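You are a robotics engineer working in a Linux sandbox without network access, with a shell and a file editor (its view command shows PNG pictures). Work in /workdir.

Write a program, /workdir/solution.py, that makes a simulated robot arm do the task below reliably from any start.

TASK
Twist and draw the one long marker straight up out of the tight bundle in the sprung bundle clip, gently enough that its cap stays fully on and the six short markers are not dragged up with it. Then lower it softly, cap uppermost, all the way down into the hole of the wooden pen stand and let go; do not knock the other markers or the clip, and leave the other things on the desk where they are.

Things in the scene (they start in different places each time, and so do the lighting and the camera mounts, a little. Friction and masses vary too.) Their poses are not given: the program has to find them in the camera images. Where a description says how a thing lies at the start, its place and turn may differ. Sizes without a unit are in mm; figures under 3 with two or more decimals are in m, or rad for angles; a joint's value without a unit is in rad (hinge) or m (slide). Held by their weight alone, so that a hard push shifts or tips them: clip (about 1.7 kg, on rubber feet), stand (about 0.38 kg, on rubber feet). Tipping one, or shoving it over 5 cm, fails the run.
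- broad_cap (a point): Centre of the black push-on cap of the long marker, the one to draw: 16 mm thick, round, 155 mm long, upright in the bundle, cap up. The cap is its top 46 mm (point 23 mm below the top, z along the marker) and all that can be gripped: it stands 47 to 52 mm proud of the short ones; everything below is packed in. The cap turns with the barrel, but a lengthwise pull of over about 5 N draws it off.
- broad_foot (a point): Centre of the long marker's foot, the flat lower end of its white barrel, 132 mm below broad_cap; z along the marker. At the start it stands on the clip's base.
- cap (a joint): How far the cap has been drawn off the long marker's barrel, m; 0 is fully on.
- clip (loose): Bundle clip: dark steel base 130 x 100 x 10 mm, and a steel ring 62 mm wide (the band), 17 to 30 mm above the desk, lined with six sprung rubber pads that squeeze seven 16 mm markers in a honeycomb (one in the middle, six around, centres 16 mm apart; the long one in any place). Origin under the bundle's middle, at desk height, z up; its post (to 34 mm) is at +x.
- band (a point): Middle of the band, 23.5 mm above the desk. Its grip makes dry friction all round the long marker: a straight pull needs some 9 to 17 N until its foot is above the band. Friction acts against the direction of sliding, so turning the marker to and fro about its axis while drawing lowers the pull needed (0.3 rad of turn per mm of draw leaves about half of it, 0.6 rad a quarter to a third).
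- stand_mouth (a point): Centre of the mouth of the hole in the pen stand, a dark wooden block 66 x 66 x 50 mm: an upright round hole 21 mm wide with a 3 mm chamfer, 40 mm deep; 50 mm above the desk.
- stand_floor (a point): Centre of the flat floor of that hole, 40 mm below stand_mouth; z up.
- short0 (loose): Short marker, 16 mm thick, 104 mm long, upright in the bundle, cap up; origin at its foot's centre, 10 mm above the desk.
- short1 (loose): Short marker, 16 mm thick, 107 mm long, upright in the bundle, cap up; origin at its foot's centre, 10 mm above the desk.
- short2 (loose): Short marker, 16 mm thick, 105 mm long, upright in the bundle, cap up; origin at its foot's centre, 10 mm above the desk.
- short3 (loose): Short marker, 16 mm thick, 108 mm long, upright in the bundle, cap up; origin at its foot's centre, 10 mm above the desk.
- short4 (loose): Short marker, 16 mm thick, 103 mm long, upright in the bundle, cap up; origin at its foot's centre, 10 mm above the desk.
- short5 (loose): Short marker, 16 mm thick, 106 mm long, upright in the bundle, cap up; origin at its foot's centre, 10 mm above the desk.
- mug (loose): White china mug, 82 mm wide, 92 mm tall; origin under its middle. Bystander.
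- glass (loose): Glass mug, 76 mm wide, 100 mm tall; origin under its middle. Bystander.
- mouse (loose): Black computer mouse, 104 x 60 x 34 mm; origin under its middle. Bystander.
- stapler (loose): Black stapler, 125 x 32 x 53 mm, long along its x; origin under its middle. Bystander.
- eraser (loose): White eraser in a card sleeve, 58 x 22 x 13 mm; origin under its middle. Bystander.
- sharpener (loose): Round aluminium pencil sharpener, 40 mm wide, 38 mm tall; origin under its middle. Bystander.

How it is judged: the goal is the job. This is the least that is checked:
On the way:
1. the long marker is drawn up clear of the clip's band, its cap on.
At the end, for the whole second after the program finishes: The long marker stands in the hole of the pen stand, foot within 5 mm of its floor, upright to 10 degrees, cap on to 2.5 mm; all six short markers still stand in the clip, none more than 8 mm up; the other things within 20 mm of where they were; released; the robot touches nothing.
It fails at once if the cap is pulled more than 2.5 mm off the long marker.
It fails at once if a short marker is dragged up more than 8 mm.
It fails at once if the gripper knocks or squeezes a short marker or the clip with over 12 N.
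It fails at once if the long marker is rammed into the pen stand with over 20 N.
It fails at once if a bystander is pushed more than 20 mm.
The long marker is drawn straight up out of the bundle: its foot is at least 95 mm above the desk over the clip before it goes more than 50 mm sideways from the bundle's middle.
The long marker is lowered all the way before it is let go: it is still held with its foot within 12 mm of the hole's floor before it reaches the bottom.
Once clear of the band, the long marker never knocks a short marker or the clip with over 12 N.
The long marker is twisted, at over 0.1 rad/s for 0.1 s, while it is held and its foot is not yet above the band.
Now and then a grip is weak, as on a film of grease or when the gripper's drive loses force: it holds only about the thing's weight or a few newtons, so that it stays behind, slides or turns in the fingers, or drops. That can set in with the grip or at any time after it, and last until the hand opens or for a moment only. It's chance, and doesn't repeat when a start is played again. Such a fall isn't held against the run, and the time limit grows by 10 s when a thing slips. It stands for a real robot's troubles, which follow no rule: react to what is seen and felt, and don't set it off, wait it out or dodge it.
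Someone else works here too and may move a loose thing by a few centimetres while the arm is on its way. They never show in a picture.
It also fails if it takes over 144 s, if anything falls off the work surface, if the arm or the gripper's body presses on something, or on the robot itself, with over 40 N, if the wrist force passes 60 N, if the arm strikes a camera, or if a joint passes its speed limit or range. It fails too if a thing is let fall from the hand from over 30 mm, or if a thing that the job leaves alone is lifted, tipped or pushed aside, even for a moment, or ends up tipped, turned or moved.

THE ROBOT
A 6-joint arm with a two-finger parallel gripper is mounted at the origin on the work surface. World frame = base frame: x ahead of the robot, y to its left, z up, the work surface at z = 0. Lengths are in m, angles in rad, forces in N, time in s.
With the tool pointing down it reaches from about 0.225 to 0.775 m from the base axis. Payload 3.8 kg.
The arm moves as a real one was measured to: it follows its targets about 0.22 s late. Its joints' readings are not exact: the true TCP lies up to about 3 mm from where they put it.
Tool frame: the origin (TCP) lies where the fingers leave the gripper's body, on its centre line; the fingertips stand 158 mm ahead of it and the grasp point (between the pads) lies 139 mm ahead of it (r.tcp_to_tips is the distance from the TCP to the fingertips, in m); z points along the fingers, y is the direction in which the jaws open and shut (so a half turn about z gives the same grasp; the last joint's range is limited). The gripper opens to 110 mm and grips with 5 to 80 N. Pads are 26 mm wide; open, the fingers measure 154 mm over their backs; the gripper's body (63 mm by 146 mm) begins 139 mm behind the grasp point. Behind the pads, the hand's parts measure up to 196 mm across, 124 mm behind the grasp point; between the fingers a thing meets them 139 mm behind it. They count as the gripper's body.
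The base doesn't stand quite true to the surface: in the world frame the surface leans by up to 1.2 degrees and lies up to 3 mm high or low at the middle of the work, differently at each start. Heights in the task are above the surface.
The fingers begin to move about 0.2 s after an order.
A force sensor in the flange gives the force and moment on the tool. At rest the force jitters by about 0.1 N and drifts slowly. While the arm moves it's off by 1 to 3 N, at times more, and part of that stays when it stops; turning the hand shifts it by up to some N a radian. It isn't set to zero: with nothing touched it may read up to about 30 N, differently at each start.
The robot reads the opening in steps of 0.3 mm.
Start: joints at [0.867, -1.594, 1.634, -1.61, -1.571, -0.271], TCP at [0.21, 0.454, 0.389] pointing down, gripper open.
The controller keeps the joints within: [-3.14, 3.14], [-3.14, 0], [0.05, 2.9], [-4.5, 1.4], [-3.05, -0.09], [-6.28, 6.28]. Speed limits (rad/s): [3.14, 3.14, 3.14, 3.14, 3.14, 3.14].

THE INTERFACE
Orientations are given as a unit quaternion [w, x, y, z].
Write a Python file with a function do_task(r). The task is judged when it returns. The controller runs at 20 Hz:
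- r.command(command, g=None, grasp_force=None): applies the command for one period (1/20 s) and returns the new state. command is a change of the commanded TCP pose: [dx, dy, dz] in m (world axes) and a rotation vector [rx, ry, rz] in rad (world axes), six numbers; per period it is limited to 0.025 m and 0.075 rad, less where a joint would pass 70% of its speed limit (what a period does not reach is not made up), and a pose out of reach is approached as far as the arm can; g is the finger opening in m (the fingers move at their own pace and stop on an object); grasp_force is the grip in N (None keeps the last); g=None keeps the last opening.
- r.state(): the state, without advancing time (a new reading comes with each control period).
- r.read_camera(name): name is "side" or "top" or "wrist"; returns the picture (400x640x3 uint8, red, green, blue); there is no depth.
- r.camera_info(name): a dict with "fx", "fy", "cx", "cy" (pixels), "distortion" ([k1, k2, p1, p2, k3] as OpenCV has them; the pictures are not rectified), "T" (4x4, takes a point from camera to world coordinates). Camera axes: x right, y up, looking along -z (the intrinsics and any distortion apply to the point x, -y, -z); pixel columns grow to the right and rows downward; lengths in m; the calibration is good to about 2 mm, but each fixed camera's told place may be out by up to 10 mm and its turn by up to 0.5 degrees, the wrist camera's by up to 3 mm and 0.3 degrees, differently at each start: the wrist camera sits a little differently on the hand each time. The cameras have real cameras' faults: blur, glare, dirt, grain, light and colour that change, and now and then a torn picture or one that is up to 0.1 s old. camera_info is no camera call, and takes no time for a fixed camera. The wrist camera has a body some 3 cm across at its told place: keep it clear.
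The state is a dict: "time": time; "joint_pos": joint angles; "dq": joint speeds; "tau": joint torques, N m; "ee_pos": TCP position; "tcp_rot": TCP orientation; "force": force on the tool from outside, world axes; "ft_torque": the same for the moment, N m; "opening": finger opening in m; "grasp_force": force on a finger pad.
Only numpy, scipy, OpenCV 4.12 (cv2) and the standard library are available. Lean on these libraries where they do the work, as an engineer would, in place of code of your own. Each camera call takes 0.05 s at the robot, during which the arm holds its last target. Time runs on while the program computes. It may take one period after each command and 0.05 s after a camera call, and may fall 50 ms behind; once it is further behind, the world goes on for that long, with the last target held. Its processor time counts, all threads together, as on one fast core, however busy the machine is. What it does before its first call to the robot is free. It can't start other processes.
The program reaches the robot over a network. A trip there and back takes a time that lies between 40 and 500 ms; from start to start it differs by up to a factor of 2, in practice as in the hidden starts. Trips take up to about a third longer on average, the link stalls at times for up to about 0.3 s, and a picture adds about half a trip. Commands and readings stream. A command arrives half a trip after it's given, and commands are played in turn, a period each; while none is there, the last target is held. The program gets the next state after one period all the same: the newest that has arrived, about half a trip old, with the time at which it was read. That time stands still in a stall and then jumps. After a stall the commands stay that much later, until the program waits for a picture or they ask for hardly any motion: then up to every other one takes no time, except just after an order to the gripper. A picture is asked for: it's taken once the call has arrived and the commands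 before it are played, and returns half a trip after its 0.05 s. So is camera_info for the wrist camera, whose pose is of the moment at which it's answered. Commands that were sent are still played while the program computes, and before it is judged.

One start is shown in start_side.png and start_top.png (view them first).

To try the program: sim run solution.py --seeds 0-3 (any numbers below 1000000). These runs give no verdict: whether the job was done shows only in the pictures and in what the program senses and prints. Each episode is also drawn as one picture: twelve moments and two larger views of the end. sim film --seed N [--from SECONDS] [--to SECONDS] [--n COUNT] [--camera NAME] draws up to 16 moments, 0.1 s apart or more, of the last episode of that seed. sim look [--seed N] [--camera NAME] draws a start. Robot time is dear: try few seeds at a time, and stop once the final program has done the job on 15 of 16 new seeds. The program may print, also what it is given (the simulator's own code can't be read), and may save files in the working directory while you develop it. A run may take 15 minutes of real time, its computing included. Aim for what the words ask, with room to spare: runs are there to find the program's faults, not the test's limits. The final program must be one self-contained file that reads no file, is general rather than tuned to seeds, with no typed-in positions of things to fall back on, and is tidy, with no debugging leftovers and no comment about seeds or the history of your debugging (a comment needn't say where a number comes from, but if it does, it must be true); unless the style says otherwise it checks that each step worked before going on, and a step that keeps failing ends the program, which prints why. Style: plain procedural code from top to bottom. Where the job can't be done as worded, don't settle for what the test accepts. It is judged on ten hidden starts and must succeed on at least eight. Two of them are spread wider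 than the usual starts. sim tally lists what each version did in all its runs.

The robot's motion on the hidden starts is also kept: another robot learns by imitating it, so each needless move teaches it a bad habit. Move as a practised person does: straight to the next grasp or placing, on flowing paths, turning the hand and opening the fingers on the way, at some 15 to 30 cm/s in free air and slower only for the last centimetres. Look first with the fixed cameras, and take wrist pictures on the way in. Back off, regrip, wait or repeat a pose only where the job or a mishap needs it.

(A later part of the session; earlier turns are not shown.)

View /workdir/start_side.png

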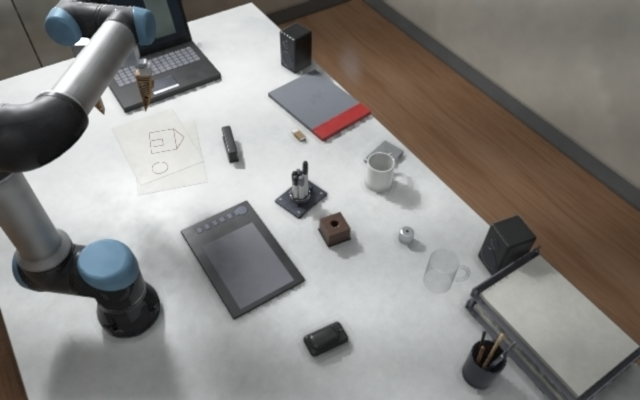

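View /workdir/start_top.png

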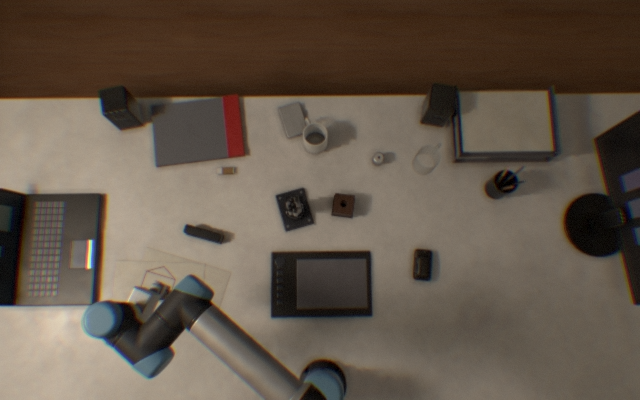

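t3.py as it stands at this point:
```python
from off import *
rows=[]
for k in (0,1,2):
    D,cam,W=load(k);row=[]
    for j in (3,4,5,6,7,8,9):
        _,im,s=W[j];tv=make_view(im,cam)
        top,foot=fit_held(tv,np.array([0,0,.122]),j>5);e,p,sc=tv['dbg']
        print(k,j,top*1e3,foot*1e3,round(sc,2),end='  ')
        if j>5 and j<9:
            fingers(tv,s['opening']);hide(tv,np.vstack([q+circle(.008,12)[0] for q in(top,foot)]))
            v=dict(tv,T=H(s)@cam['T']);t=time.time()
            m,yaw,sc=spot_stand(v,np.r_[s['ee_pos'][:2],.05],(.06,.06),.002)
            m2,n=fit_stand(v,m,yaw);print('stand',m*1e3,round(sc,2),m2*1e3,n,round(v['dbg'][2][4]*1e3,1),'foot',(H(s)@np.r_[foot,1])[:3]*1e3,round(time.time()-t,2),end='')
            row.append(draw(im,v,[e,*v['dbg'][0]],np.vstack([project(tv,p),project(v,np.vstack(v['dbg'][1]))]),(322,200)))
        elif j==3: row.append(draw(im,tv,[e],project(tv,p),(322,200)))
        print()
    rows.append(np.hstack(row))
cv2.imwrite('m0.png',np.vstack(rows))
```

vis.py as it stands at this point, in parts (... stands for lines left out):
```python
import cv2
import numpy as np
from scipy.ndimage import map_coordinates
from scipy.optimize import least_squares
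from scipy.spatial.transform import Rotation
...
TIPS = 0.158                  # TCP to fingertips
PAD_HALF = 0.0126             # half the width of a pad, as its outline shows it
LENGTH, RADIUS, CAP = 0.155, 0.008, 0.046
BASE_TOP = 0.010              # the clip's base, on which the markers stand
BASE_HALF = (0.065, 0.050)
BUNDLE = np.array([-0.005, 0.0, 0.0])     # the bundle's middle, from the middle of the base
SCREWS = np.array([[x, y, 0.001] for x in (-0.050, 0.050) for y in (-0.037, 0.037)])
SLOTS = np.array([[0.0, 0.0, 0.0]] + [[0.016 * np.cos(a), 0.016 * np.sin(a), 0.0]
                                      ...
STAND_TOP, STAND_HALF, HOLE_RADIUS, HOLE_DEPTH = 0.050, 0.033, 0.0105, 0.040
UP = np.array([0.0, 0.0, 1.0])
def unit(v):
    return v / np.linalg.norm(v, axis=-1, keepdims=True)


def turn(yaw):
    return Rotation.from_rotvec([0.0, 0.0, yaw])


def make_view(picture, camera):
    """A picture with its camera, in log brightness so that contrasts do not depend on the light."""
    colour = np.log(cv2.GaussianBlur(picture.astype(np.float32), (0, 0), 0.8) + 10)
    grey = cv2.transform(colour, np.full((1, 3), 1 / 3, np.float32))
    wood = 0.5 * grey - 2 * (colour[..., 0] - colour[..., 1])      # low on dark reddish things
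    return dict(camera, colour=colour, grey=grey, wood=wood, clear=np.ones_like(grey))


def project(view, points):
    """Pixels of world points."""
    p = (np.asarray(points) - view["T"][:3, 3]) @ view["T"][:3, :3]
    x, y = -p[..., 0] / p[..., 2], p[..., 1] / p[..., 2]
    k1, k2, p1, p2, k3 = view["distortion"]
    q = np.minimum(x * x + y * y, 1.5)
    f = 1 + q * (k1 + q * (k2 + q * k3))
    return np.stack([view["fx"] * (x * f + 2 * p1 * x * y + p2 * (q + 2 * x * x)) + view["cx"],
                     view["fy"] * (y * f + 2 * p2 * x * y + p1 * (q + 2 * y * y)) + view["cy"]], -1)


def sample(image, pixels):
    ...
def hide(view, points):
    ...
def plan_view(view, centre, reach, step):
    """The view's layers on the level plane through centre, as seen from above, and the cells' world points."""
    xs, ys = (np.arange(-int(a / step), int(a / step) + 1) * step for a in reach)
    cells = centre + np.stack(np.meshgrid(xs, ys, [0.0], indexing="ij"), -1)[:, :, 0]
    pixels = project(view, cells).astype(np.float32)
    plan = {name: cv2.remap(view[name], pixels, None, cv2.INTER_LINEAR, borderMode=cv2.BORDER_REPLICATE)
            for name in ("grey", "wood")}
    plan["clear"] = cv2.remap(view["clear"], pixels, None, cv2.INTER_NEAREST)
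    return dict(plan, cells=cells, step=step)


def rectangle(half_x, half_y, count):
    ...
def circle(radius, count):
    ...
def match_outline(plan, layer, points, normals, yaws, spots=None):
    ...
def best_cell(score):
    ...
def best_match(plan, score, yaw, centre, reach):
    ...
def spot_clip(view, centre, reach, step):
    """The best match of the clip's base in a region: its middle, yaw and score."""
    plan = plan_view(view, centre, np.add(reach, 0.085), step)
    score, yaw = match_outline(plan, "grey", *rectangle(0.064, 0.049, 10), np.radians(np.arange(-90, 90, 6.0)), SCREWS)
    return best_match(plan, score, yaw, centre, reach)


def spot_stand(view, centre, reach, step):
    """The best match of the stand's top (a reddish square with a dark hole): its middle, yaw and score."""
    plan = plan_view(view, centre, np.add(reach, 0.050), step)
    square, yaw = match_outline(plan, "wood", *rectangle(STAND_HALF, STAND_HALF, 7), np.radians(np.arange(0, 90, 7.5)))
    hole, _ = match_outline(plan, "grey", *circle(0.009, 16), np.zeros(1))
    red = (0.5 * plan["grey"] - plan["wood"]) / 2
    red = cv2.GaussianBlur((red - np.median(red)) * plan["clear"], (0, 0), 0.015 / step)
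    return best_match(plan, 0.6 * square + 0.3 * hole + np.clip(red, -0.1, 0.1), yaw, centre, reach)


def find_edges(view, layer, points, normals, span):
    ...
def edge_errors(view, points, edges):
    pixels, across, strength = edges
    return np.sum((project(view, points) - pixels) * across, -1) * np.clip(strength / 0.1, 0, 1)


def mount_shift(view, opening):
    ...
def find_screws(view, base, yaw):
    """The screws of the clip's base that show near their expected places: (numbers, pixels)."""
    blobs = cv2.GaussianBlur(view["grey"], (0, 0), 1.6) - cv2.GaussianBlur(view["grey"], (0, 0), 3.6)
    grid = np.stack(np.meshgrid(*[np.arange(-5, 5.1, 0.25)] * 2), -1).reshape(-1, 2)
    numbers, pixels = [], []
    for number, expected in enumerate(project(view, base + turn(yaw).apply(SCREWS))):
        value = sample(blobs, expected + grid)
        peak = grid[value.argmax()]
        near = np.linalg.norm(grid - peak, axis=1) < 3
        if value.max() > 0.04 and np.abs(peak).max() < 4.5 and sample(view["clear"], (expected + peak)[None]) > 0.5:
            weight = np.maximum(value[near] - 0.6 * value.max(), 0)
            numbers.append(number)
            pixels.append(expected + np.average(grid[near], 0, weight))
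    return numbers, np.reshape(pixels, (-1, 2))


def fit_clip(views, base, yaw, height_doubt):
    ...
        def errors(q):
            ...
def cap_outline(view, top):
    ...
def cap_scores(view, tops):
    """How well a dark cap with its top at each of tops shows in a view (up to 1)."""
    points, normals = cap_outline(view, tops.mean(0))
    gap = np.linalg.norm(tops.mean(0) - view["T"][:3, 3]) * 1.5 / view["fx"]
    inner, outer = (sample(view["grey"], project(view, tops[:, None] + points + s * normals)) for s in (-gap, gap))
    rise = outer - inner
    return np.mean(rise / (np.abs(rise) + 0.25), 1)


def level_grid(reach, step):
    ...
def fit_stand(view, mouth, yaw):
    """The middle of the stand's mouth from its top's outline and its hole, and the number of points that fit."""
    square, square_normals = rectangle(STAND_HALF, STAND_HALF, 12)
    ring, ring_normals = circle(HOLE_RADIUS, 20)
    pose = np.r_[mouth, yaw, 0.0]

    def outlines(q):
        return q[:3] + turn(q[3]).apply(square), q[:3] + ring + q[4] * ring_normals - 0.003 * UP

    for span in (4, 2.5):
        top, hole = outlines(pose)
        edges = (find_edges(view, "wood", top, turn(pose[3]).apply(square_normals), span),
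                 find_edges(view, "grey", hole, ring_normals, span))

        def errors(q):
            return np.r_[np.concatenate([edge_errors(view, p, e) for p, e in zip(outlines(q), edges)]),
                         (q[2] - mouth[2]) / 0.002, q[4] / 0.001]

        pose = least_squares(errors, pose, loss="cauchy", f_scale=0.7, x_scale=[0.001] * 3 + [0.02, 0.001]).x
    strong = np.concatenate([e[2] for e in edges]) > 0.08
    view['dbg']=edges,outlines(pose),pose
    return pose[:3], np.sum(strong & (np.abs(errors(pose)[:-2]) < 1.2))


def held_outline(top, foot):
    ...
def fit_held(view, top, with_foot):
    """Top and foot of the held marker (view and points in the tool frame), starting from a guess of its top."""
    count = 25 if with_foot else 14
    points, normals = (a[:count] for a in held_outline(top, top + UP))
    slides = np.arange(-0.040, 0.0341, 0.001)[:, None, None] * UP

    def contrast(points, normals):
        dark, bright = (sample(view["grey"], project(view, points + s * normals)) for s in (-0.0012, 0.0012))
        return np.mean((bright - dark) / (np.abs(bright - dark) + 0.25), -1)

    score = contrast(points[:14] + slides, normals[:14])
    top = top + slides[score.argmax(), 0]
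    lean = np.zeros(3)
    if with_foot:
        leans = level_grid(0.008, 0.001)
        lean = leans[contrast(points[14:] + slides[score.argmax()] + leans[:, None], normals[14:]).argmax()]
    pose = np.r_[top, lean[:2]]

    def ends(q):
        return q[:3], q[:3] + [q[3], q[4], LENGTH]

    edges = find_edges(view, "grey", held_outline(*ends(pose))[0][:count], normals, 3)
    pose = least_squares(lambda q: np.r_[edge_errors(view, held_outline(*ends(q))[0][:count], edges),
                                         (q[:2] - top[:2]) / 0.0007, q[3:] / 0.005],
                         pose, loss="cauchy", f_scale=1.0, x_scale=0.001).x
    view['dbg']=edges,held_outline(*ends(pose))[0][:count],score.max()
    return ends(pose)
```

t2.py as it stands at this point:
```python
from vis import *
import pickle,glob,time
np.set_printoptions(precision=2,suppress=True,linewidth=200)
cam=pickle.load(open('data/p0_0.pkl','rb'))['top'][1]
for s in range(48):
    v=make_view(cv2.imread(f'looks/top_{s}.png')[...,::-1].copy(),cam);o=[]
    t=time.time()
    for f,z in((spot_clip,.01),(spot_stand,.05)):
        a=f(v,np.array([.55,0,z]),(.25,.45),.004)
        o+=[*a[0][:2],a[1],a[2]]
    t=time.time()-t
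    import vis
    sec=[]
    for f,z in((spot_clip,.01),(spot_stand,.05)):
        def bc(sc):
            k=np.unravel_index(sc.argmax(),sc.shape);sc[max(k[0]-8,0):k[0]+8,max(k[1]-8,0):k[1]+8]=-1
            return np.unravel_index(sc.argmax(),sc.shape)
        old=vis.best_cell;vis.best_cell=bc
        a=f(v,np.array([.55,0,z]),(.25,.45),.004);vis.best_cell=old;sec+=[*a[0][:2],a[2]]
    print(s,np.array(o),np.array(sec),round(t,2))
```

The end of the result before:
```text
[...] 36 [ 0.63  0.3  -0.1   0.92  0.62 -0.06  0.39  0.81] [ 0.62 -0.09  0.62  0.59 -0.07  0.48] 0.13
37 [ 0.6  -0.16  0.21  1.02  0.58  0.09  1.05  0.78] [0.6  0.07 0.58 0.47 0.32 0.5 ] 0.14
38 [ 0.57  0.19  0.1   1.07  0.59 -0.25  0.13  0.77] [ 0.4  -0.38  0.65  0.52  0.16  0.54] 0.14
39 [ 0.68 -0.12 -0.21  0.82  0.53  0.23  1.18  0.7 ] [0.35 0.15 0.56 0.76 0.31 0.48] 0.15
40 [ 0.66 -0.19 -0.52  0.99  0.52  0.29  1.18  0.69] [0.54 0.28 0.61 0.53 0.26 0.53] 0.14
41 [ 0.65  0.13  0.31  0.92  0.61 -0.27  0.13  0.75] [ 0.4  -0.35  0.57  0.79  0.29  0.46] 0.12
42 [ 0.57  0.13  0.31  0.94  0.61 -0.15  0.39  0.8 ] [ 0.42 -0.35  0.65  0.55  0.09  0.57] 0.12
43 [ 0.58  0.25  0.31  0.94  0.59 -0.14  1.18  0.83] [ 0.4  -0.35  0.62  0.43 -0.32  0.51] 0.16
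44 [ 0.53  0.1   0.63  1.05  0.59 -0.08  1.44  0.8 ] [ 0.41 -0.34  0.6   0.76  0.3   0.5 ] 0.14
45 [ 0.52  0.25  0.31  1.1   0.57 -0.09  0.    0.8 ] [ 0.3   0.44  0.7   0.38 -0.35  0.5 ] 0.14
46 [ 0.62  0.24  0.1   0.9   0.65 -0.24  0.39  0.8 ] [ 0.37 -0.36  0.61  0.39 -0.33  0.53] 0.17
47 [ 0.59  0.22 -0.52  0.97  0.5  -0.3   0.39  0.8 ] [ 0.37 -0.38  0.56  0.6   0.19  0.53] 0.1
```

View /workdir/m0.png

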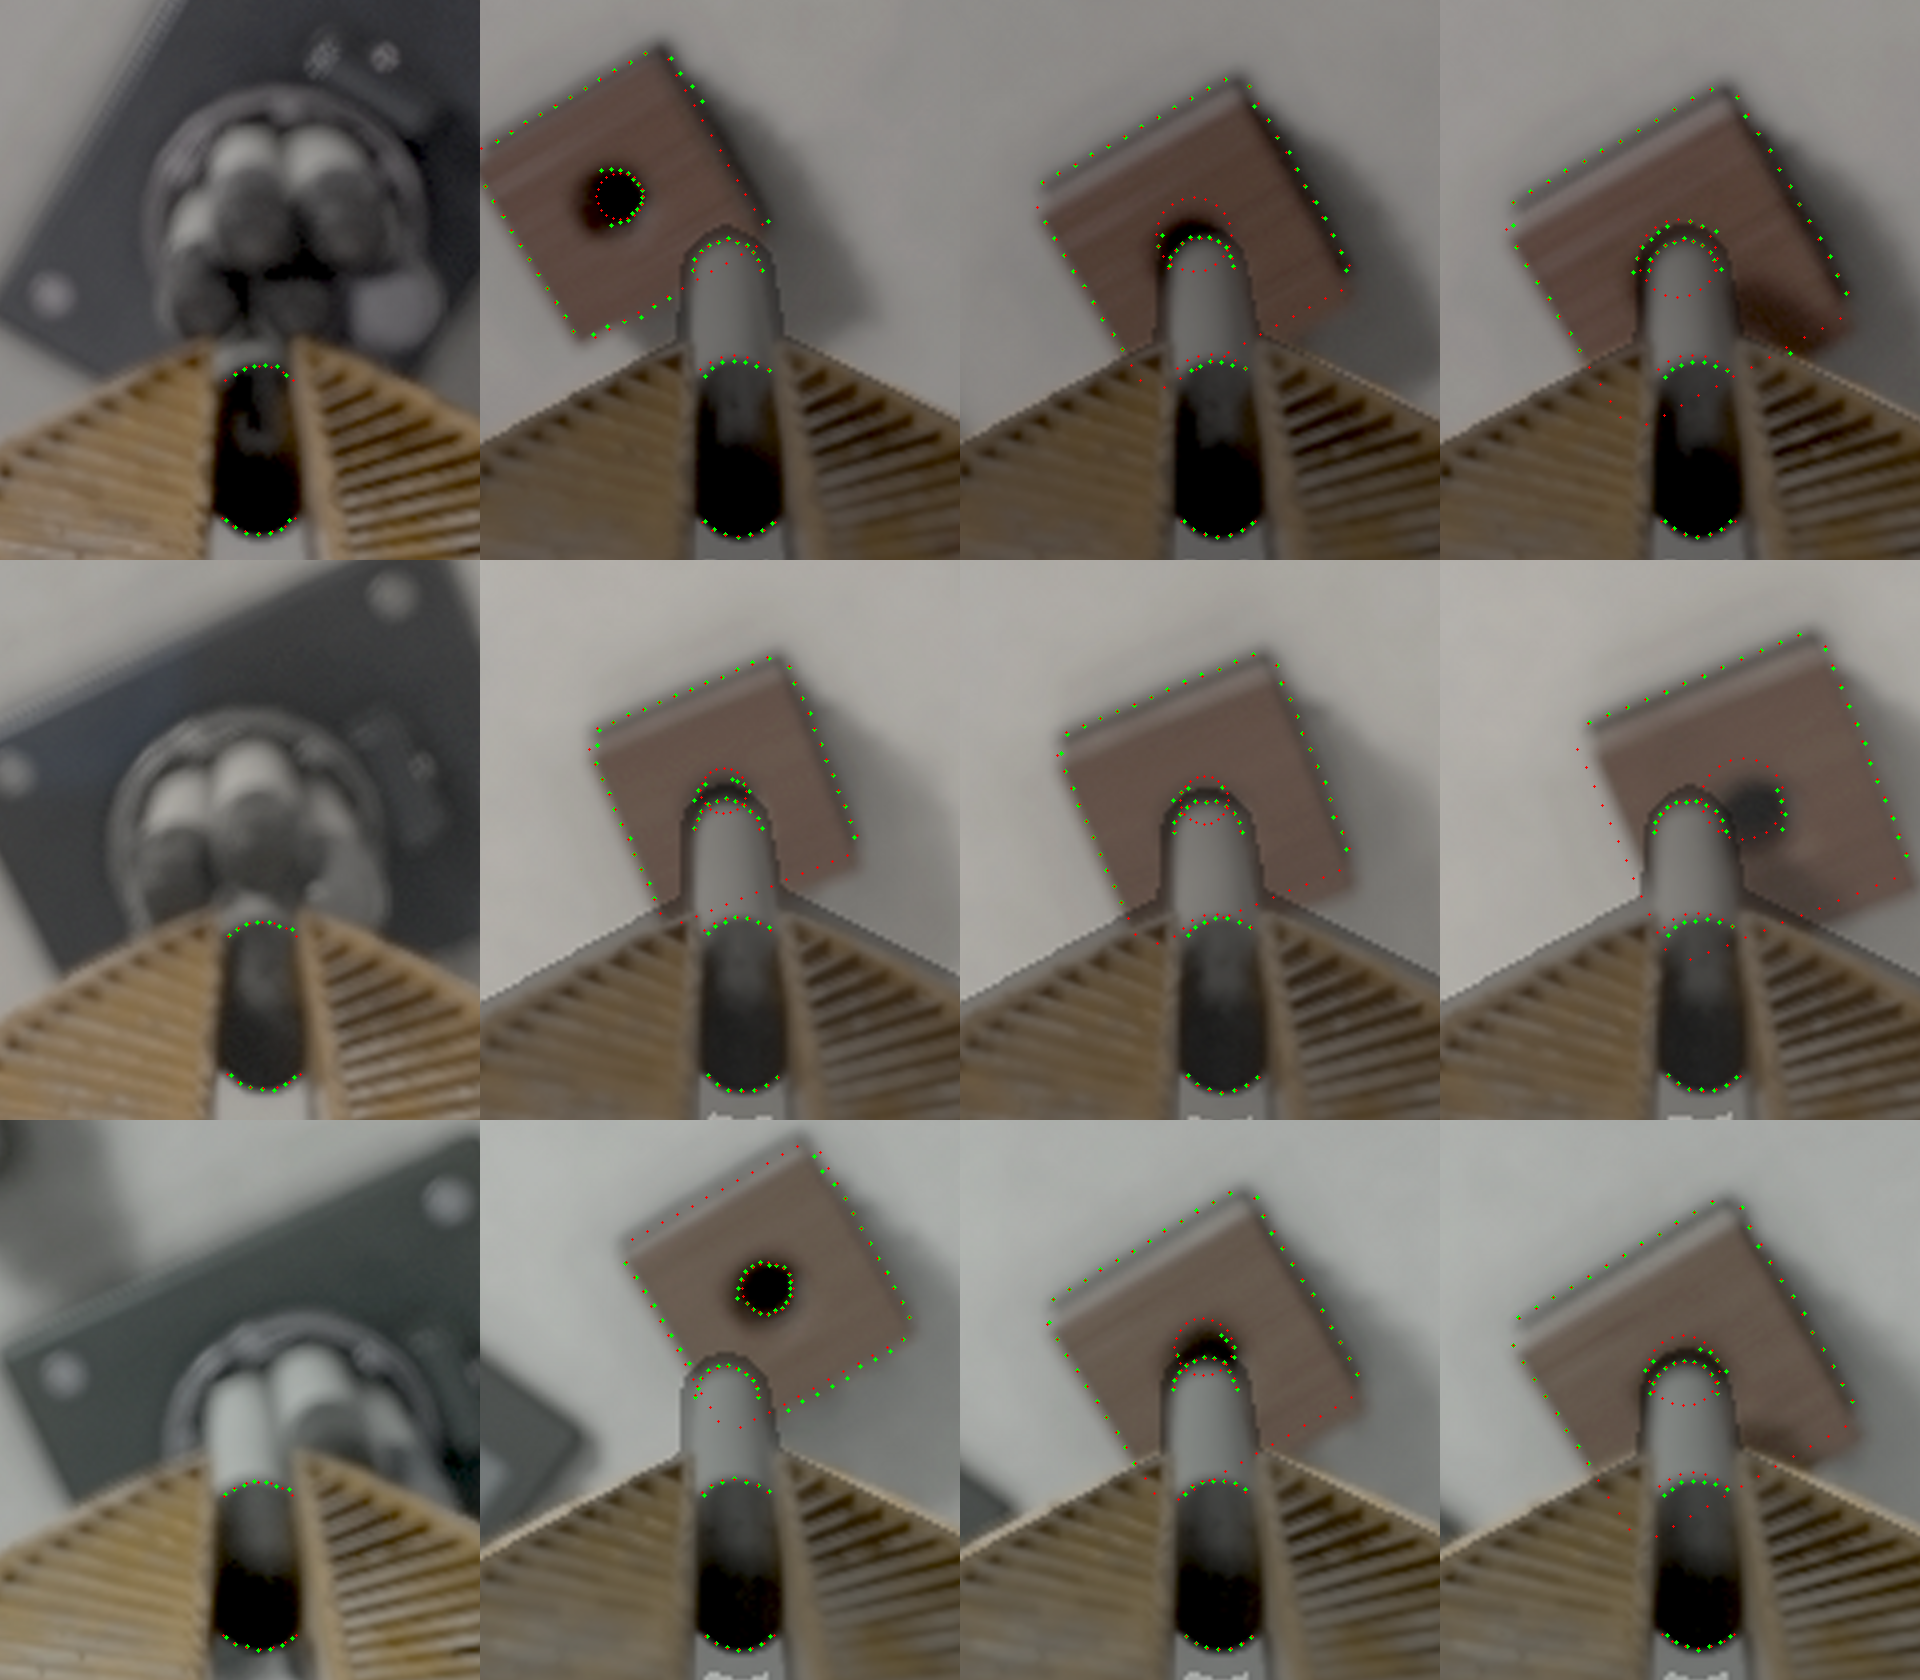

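```bash
cd /workdir; cat > v6.py <<'E'
import pickle,cv2,numpy as np,glob
ims=[]
for k in (0,1,2):
    D=pickle.load(open(f'logs/{k:03d}.pkl','rb'));ims+=[D['P'][j][1] for j in (9,)]
for f in sorted(glob.glob('data/p1_*')): ims.append(pickle.load(open(f,'rb'))['w'][7][0])
cols=[]
for im in ims:
    p=cv2.GaussianBlur(im.astype(np.float32),(0,0),.8)[130:250,265:385]
    d=np.median(p[:15].reshape(-1,3),0);p=p/d
    a=p[...,0]-p[...,1];b=np.log(p[...,0]+.08)-np.log(p[...,1]+.08);c=p[...,0]-p[...,2]
    n=lambda a:cv2.cvtColor(np.clip(60+a/np.percentile(a[:80],92)*150,0,255).astype(np.uint8),8)
    cols.append(cv2.resize(np.vstack([(np.clip(p,0,1)**.6*255).astype(np.uint8)[...,::-1],n(a),n(b),n(c)]),None,fx=2,fy=2,interpolation=cv2.INTER_CUBIC))
cv2.imwrite('m0.png',np.hstack(cols))
E
python3 v6.py
```

View /workdir/m0.png

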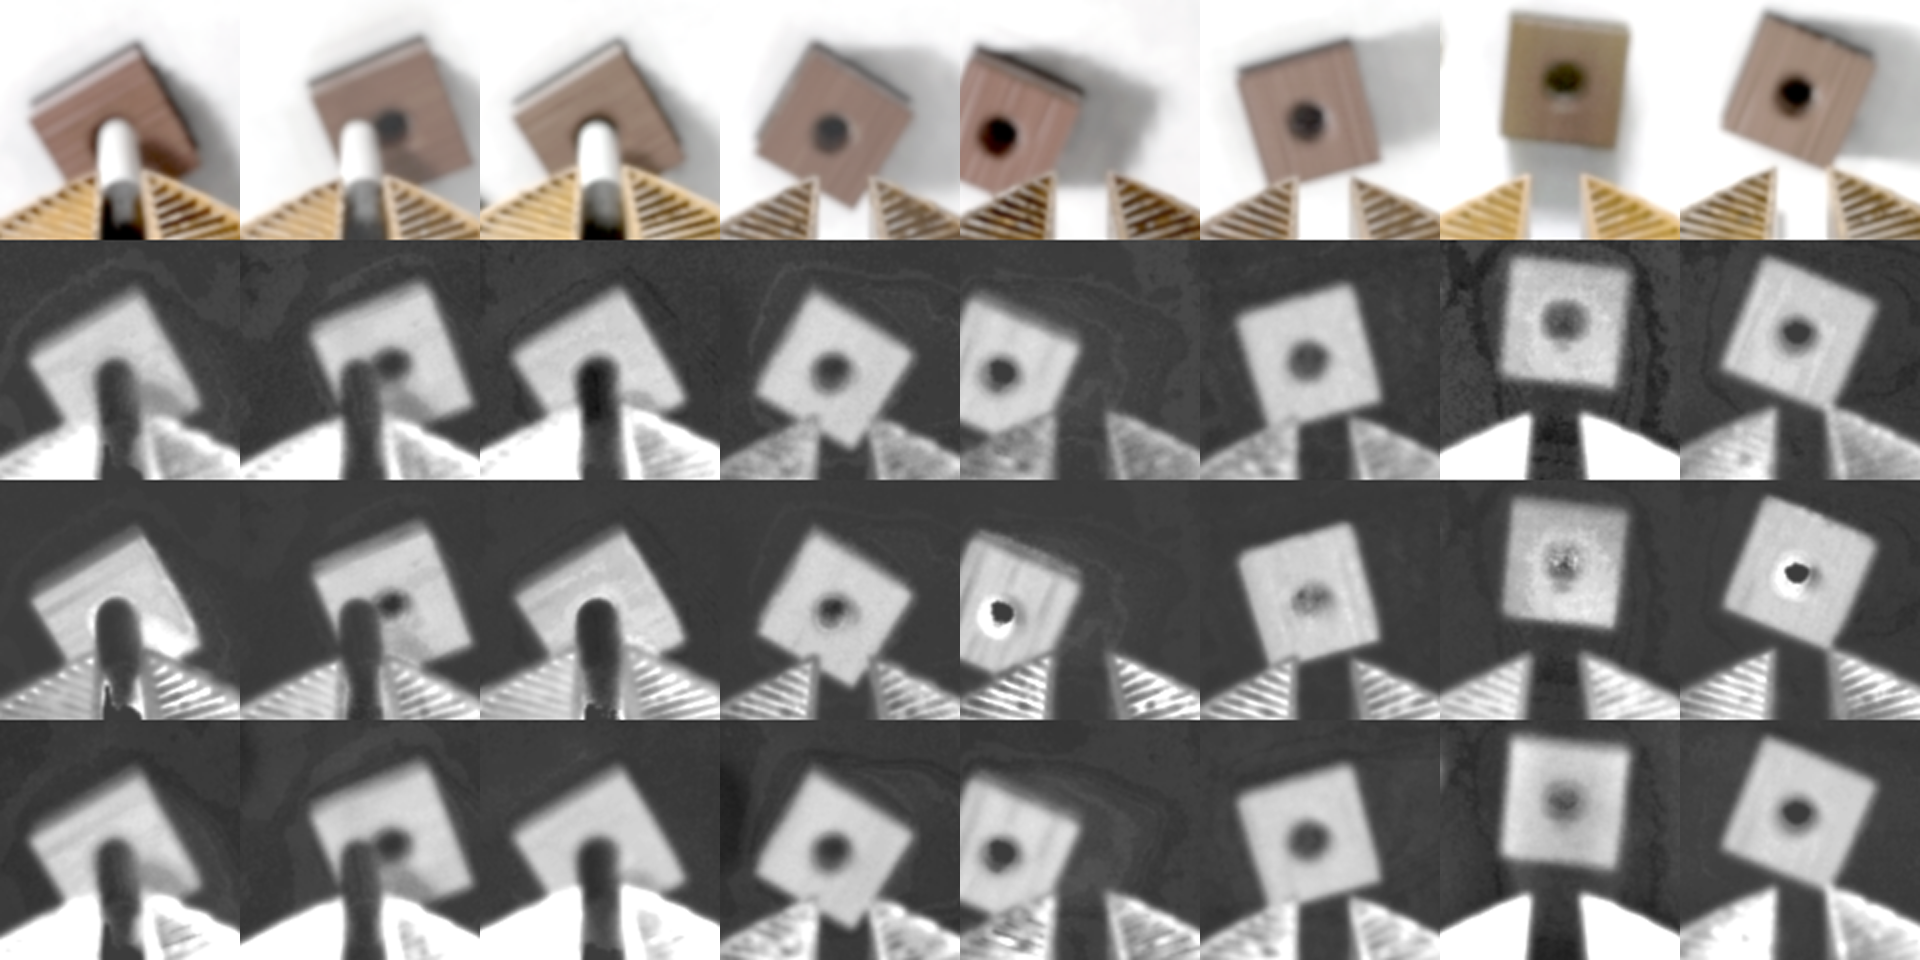

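```bash
cd /workdir; python3 - <<'E'
s=open('vis.py').read()
a=s.index('def make_view');b=s.index('def project')
s=s[:a]+'''def make_view(picture, camera, desk_rows=slice(0, 220)):
    """A picture with its camera, as layers measured against the desk's colour, which fills most of desk_rows."""
    colour = cv2.GaussianBlur(picture.astype(np.float32), (0, 0), 0.8) + 10
    colour /= np.median(colour[desk_rows][::4, ::4], (0, 1))
    red, green, blue = cv2.split(colour)
    grey = (red + green + blue) / 3
    return dict(camera, colour=colour, grey=grey, log=np.log(grey), clear=np.ones_like(grey),
                wood=2 * (green + blue) - 4 * red)     # low on reddish things


'''+s[b:]
s=s.replace('for name in ("grey", "wood")}','for name in ("log", "wood")}').replace('match_outline(plan, "grey"','match_outline(plan, "log"')
s=s.replace('''    red = (0.5 * plan["grey"] - plan["wood"]) / 2
    red = cv2.GaussianBlur((red - np.median(red)) * plan["clear"], (0, 0), 0.015 / step)
    return best_match(plan, 0.6 * square + 0.3 * hole + np.clip(red, -0.1, 0.1), yaw, centre, reach)''','''    dark, _ = match_outline(plan, "log", *rectangle(STAND_HALF, STAND_HALF, 7), np.radians(np.arange(0, 90, 10.0)))
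    return best_match(plan, 0.5 * square + 0.25 * hole + 0.25 * dark, yaw, centre, reach)''')
s=s.replace('cv2.GaussianBlur(view["grey"], (0, 0), 1.6) - cv2.GaussianBlur(view["grey"], (0, 0), 3.6)','cv2.GaussianBlur(view["log"], (0, 0), 1.6) - cv2.GaussianBlur(view["log"], (0, 0), 3.6)')
s=s.replace('inner, outer = (sample(view["grey"]','inner, outer = (sample(view["log"]').replace('dark, bright = (sample(view["grey"]','dark, bright = (sample(view["log"]')
s=s.replace('np.clip(strength / 0.1, 0, 1)','np.clip(strength / 0.05, 0, 1)')
s=s.replace('find_edges(view, "grey", hole, ring_normals, span))','find_edges(view, "wood", hole, -ring_normals, span))').replace('for e in edges]) > 0.08','for e in edges]) > 0.04')
s=s.replace('''    pose = np.r_[top, lean[:2]]

    def ends(q):
        return q[:3], q[:3] + [q[3], q[4], LENGTH]
''','''    pose = np.r_[top[2], lean[:2]]

    def ends(q):
        return np.array([0, 0, q[0]]), np.array([q[1], q[2], q[0] + LENGTH])
''').replace('(q[:2] - top[:2]) / 0.0007, q[3:] / 0.005]','q[1:] / 0.005]')
open('vis.py','w').write(s)
E
sed -i "s/\[...,::-1\].copy(),cam)/[...,::-1].copy(),cam,slice(130,400))/" t2.py
python3 t3.py; python3 t2.py | cut -c1-120
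```

View /workdir/m0.png

```text
0 3 [  0.    0.  123.4] [  3.5  -2.4 278.4] 0.78  
0 4 [  0.    0.  123.5] [  3.2  -1.9 278.5] 0.79  
0 5 [  0.    0.  122.8] [  1.4  -1.6 277.8] 0.79  
0 6 [  0.    0.  122.5] [ -0.3   0.2 277.5] 0.78  stand [582.  281.7  50. ] 0.65 [578.8 281.1  49.5] 56 -2.9 foot [592.8 251.4 136.5] 0.05
0 7 [  0.    0.  122.6] [ -0.    1.4 277.6] 0.77  stand [581.  283.8  50. ] 0.47 [576.5 279.4  42.6] 45 -0.1 foot [582.2 282.9  99.6] 0.05
0 8 [  0.    0.  122.6] [  0.1   1.2 277.6] 0.76  stand [581. 278.  50.] 0.37 [577.1 277.7  43. ] 33 0.0 foot [582.2 282.9  64.4] 0.04
0 9 [ 0.   0.  80.4] [  0.7   1.2 235.4] 0.39  
1 3 [  0.    0.  124.8] [  4.1  -1.4 279.8] 0.7  
1 4 [  0.    0.  124.5] [  3.2  -1.2 279.5] 0.74  
1 5 [  0.   0. 124.] [  1.5  -1.6 279. ] 0.74  
1 6 [  0.    0.  123.7] [  0.5   0.5 278.7] 0.73  stand [ 624.  -125.8   50. ] 0.51 [ 620.1 -127.3   40.3] 45 -0.6 foot [ 628.6 -123.6  140.2] 0.07
1 7 [  0.    0.  123.7] [  0.6   0.8 278.7] 0.72  stand [ 624. -123.   50.] 0.47 [ 619.9 -126.2   35.4] 36 -0.9 foot [ 625.  -122.7   98.4] 0.05
1 8 [  0.   0. 124.] [  0.8   0.8 279. ] 0.73  stand [ 638. -135.   50.] 0.55 [ 637.5 -134.2   46.7] 35 -1.3 foot [ 624.8 -122.8   63.2] 0.06
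1 9 [ 0.   0.  83.2] [  1.2   1.5 238.2] 0.74  
2 3 [  0.    0.  125.1] [  4.6  -1.4 280.1] 0.73  
2 4 [  0.    0.  124.9] [  3.9  -1.5 279.9] 0.75  
2 5 [  0.    0.  124.6] [  2.4  -1.1 279.6] 0.78  
2 6 [  0.    0.  124.5] [  2.1   0.3 279.5] 0.78  stand [ 500.  -177.9   50. ] 0.65 [ 499.1 -178.9   44.2] 52 -2.1 foot [ 480.7 -176.1  136.6] 0.05
2 7 [  0.    0.  124.2] [  1.4   0.8 279.2] 0.77  stand [ 501.9 -175.    50. ] 0.51 [ 500.2 -177.    45.9] 40 -0.7 foot [ 500.3 -175.2   97.9] 0.06
2 8 [  0.    0.  124.4] [  1.4   0.8 279.4] 0.77  stand [ 504. -173.   50.] 0.4 [ 499.9 -176.8   43.9] 32 -1.3 foot [ 500.4 -175.2   62.7] 0.07
2 9 [  0.    0.  125.6] [  9.2   1.8 280.6] 0.73  
0 [ 0.55  0.28 -0.63  0.81  0.55 -0.08  0.26  0.73] [ 0.36 -0.32  0.61  0.39 -0.3   0.47] 0.12
1 [ 0.55 -0.27  0.52  0.92  0.64  0.31  1.31  0.51] [ 0.46  0.4   0.64  0.38 -0.32  0.45] 0.12
2 [ 0.55  0.17 -0.42  1.06  0.62 -0.1   1.05  0.75] [ 0.62 -0.13  0.64  0.34 -0.4   0.47] 0.12
3 [ 0.63 -0.12  0.    1.03  0.62  0.25  1.05  0.65] [ 0.37 -0.38  0.58  0.3   0.39  0.47] 0.15
4 [ 0.51  0.25 -0.63  0.87  0.47 -0.16  1.05  0.77] [ 0.46 -0.2   0.59  0.41 -0.34  0.45] 0.15
5 [ 0.62 -0.04 -0.21  0.97  0.65  0.14  1.05  0.63] [0.63 0.12 0.58 0.45 0.38 0.43] 0.14
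6 [ 0.56 -0.07 -0.21  1.18  0.59  0.22  0.39  0.74] [ 0.36 -0.36  0.65  0.77  0.3   0.44] 0.16
7 [ 0.61 -0.13 -0.42  0.99  0.52  0.32  0.13  0.6 ] [0.52 0.3  0.61 0.31 0.42 0.48] 0.16
8 [ 0.58  0.29  0.31  1.01  0.5  -0.23  1.31  0.78] [ 0.35 -0.37  0.62  0.6   0.26  0.48] 0.14
9 [ 0.59 -0.04  0.31  1.    0.59  0.24  0.52  0.68] [ 0.59  0.22  0.59  0.38 -0.32  0.45] 0.14
10 [ 0.58  0.11 -0.52  1.02  0.6  -0.14  0.39  0.74] [ 0.35 -0.35  0.59  0.37 -0.31  0.42] 0.16
11 [ 0.59  0.09 -0.63  0.94  0.5  -0.04  1.05  0.69] [ 0.33 -0.32  0.53  0.37 -0.29  0.42] 0.16
12 [ 0.65 -0.24 -0.31  1.06  0.57  0.14  1.05  0.67] [ 0.4   0.42  0.68  0.66 -0.26  0.52] 0.15
13 [ 0.55 -0.13 -0.31  1.06  0.55  0.11  0.92  0.7 ] [ 0.43 -0.31  0.57  0.47 -0.29  0.43] 0.14
14 [ 0.59 -0.15  0.42  0.98  0.59  0.08  0.13  0.69] [ 0.58  0.06  0.64  0.39 -0.33  0.45] 0.14
15 [ 0.57  0.14 -0.63  1.1   0.49 -0.24  1.31  0.73] [0.37 0.14 0.53 0.48 0.34 0.45] 0.14
16 [ 0.42 -0.29 -0.21  1.02  0.53  0.08  0.39  0.72] [0.51 0.06 0.6  0.45 0.38 0.49] 0.15
17 [ 0.63  0.18 -0.21  1.01  0.54 -0.24  0.13  0.74] [0.36 0.14 0.62 0.79 0.27 0.46] 0.15
18 [ 0.52 -0.22 -0.52  1.    0.61  0.21  0.    0.64] [ 0.6   0.19  0.63  0.37 -0.39  0.46] 0.13
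19 [ 0.6  -0.19 -0.52  1.03  0.62  0.32  0.    0.62] [ 0.63  0.31  0.59  0.38 -0.34  0.46] 0.14
20 [ 0.66 -0.22  0.    1.1   0.52  0.26  0.52  0.66] [ 0.3   0.44  0.6   0.42 -0.3   0.46] 0.15
21 [ 0.45  0.27 -0.42  0.98  0.63 -0.04  1.18  0.76] [ 0.63 -0.06  0.65  0.4  -0.31  0.46] 0.15
22 [ 0.52 -0.2   0.1   1.04  0.51  0.19  0.26  0.59] [0.3  0.45 0.69 0.79 0.27 0.45] 0.18
23 [ 0.71  0.13 -0.52  1.02  0.53 -0.06  1.18  0.78] [ 0.53 -0.08  0.59  0.72  0.1   0.51] 0.14
24 [ 0.67 -0.08  0.    1.12  0.58  0.21  1.05  0.68] [ 0.58  0.19  0.65  0.37 -0.34  0.53] 0.16
25 [ 0.64  0.14 -0.1   0.93  0.51 -0.22  0.39  0.72] [ 0.42  0.33  0.64  0.73 -0.44  0.44] 0.15
26 [ 0.64  0.08  0.21  1.02  0.63 -0.27  1.05  0.71] [ 0.63 -0.29  0.59  0.41 -0.32  0.43] 0.15
27 [ 0.62 -0.12 -0.21  1.08  0.53  0.19  1.18  0.71] [0.33 0.43 0.64 0.3  0.39 0.51] 0.16
28 [ 0.53  0.27 -0.63  1.02  0.51 -0.13  0.39  0.75] [0.3  0.45 0.64 0.78 0.26 0.44] 0.15
29 [ 0.51  0.21 -0.31  1.    0.53 -0.2   1.44  0.76] [ 0.37 -0.42  0.64  0.39 -0.38  0.51] 0.15
30 [ 0.62  0.16  0.1   1.06  0.53 -0.1   1.05  0.75] [ 0.35 -0.35  0.63  0.45  0.35  0.46] 0.15
31 [ 0.65 -0.19  0.    1.08  0.5   0.2   1.18  0.71] [ 0.41 -0.39  0.58  0.74  0.32  0.46] 0.17
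32 [ 0.66 -0.01 -0.21  1.01  0.63  0.13  0.26  0.68] [ 0.41 -0.31  0.56  0.43 -0.27  0.46] 0.16
33 [ 0.61 -0.27 -0.31  0.97  0.6   0.09  0.    0.74] [ 0.36 -0.37  0.58  0.38 -0.35  0.49] 0.18
34 [ 0.61  0.3   0.1   0.96  0.65 -0.11  0.52  0.76] [ 0.35  0.15  0.57  0.44 -0.35  0.49] 0.13
35 [ 0.55 -0.32  0.52  1.12  0.5   0.12  0.52  0.74] [ 0.37 -0.38  0.65  0.4  -0.36  0.48] 0.15
36 [ 0.63  0.3  -0.1   0.92  0.62 -0.06  0.39  0.73] [ 0.62 -0.09  0.62  0.41 -0.32  0.41] 0.15
37 [ 0.6  -0.16  0.21  1.02  0.58  0.08  1.05  0.71] [0.6  0.07 0.58 0.47 0.32 0.46] 0.15
38 [ 0.57  0.19  0.1   1.06  0.59 -0.25  0.    0.67] [ 0.4  -0.38  0.65  0.59  0.17  0.44] 0.13
39 [ 0.68 -0.12 -0.21  0.82  0.53  0.23  1.18  0.63] [0.35 0.15 0.56 0.76 0.3  0.42] 0.16
40 [ 0.66 -0.19 -0.52  0.99  0.53  0.3   1.18  0.62] [0.54 0.28 0.6  0.52 0.26 0.49] 0.14
41 [ 0.65  0.13  0.31  0.92  0.6  -0.27  0.13  0.62] [ 0.4  -0.35  0.56  0.43 -0.32  0.43] 0.15
42 [ 0.57  0.13  0.31  0.94  0.61 -0.15  0.39  0.69] [ 0.42 -0.35  0.65  0.75 -0.44  0.46] 0.16
43 [ 0.58  0.25  0.31  0.94  0.59 -0.14  1.18  0.77] [ 0.4  -0.35  0.62  0.61  0.22  0.52] 0.18
44 [ 0.53  0.1   0.63  1.05  0.59 -0.08  1.44  0.73] [ 0.41 -0.34  0.6   0.76  0.3   0.43] 0.14
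45 [ 0.52  0.25  0.31  1.1   0.57 -0.09  0.13  0.72] [ 0.3   0.44  0.69  0.38 -0.35  0.49] 0.15
46 [ 0.62  0.24  0.1   0.9   0.65 -0.24  0.39  0.69] [ 0.37 -0.36  0.61  0.39 -0.32  0.49] 0.15
47 [ 0.59  0.22 -0.52  0.97  0.5  -0.3   0.39  0.72] [ 0.37 -0.38  0.56  0.4  -0.34  0.48] 0.14
```

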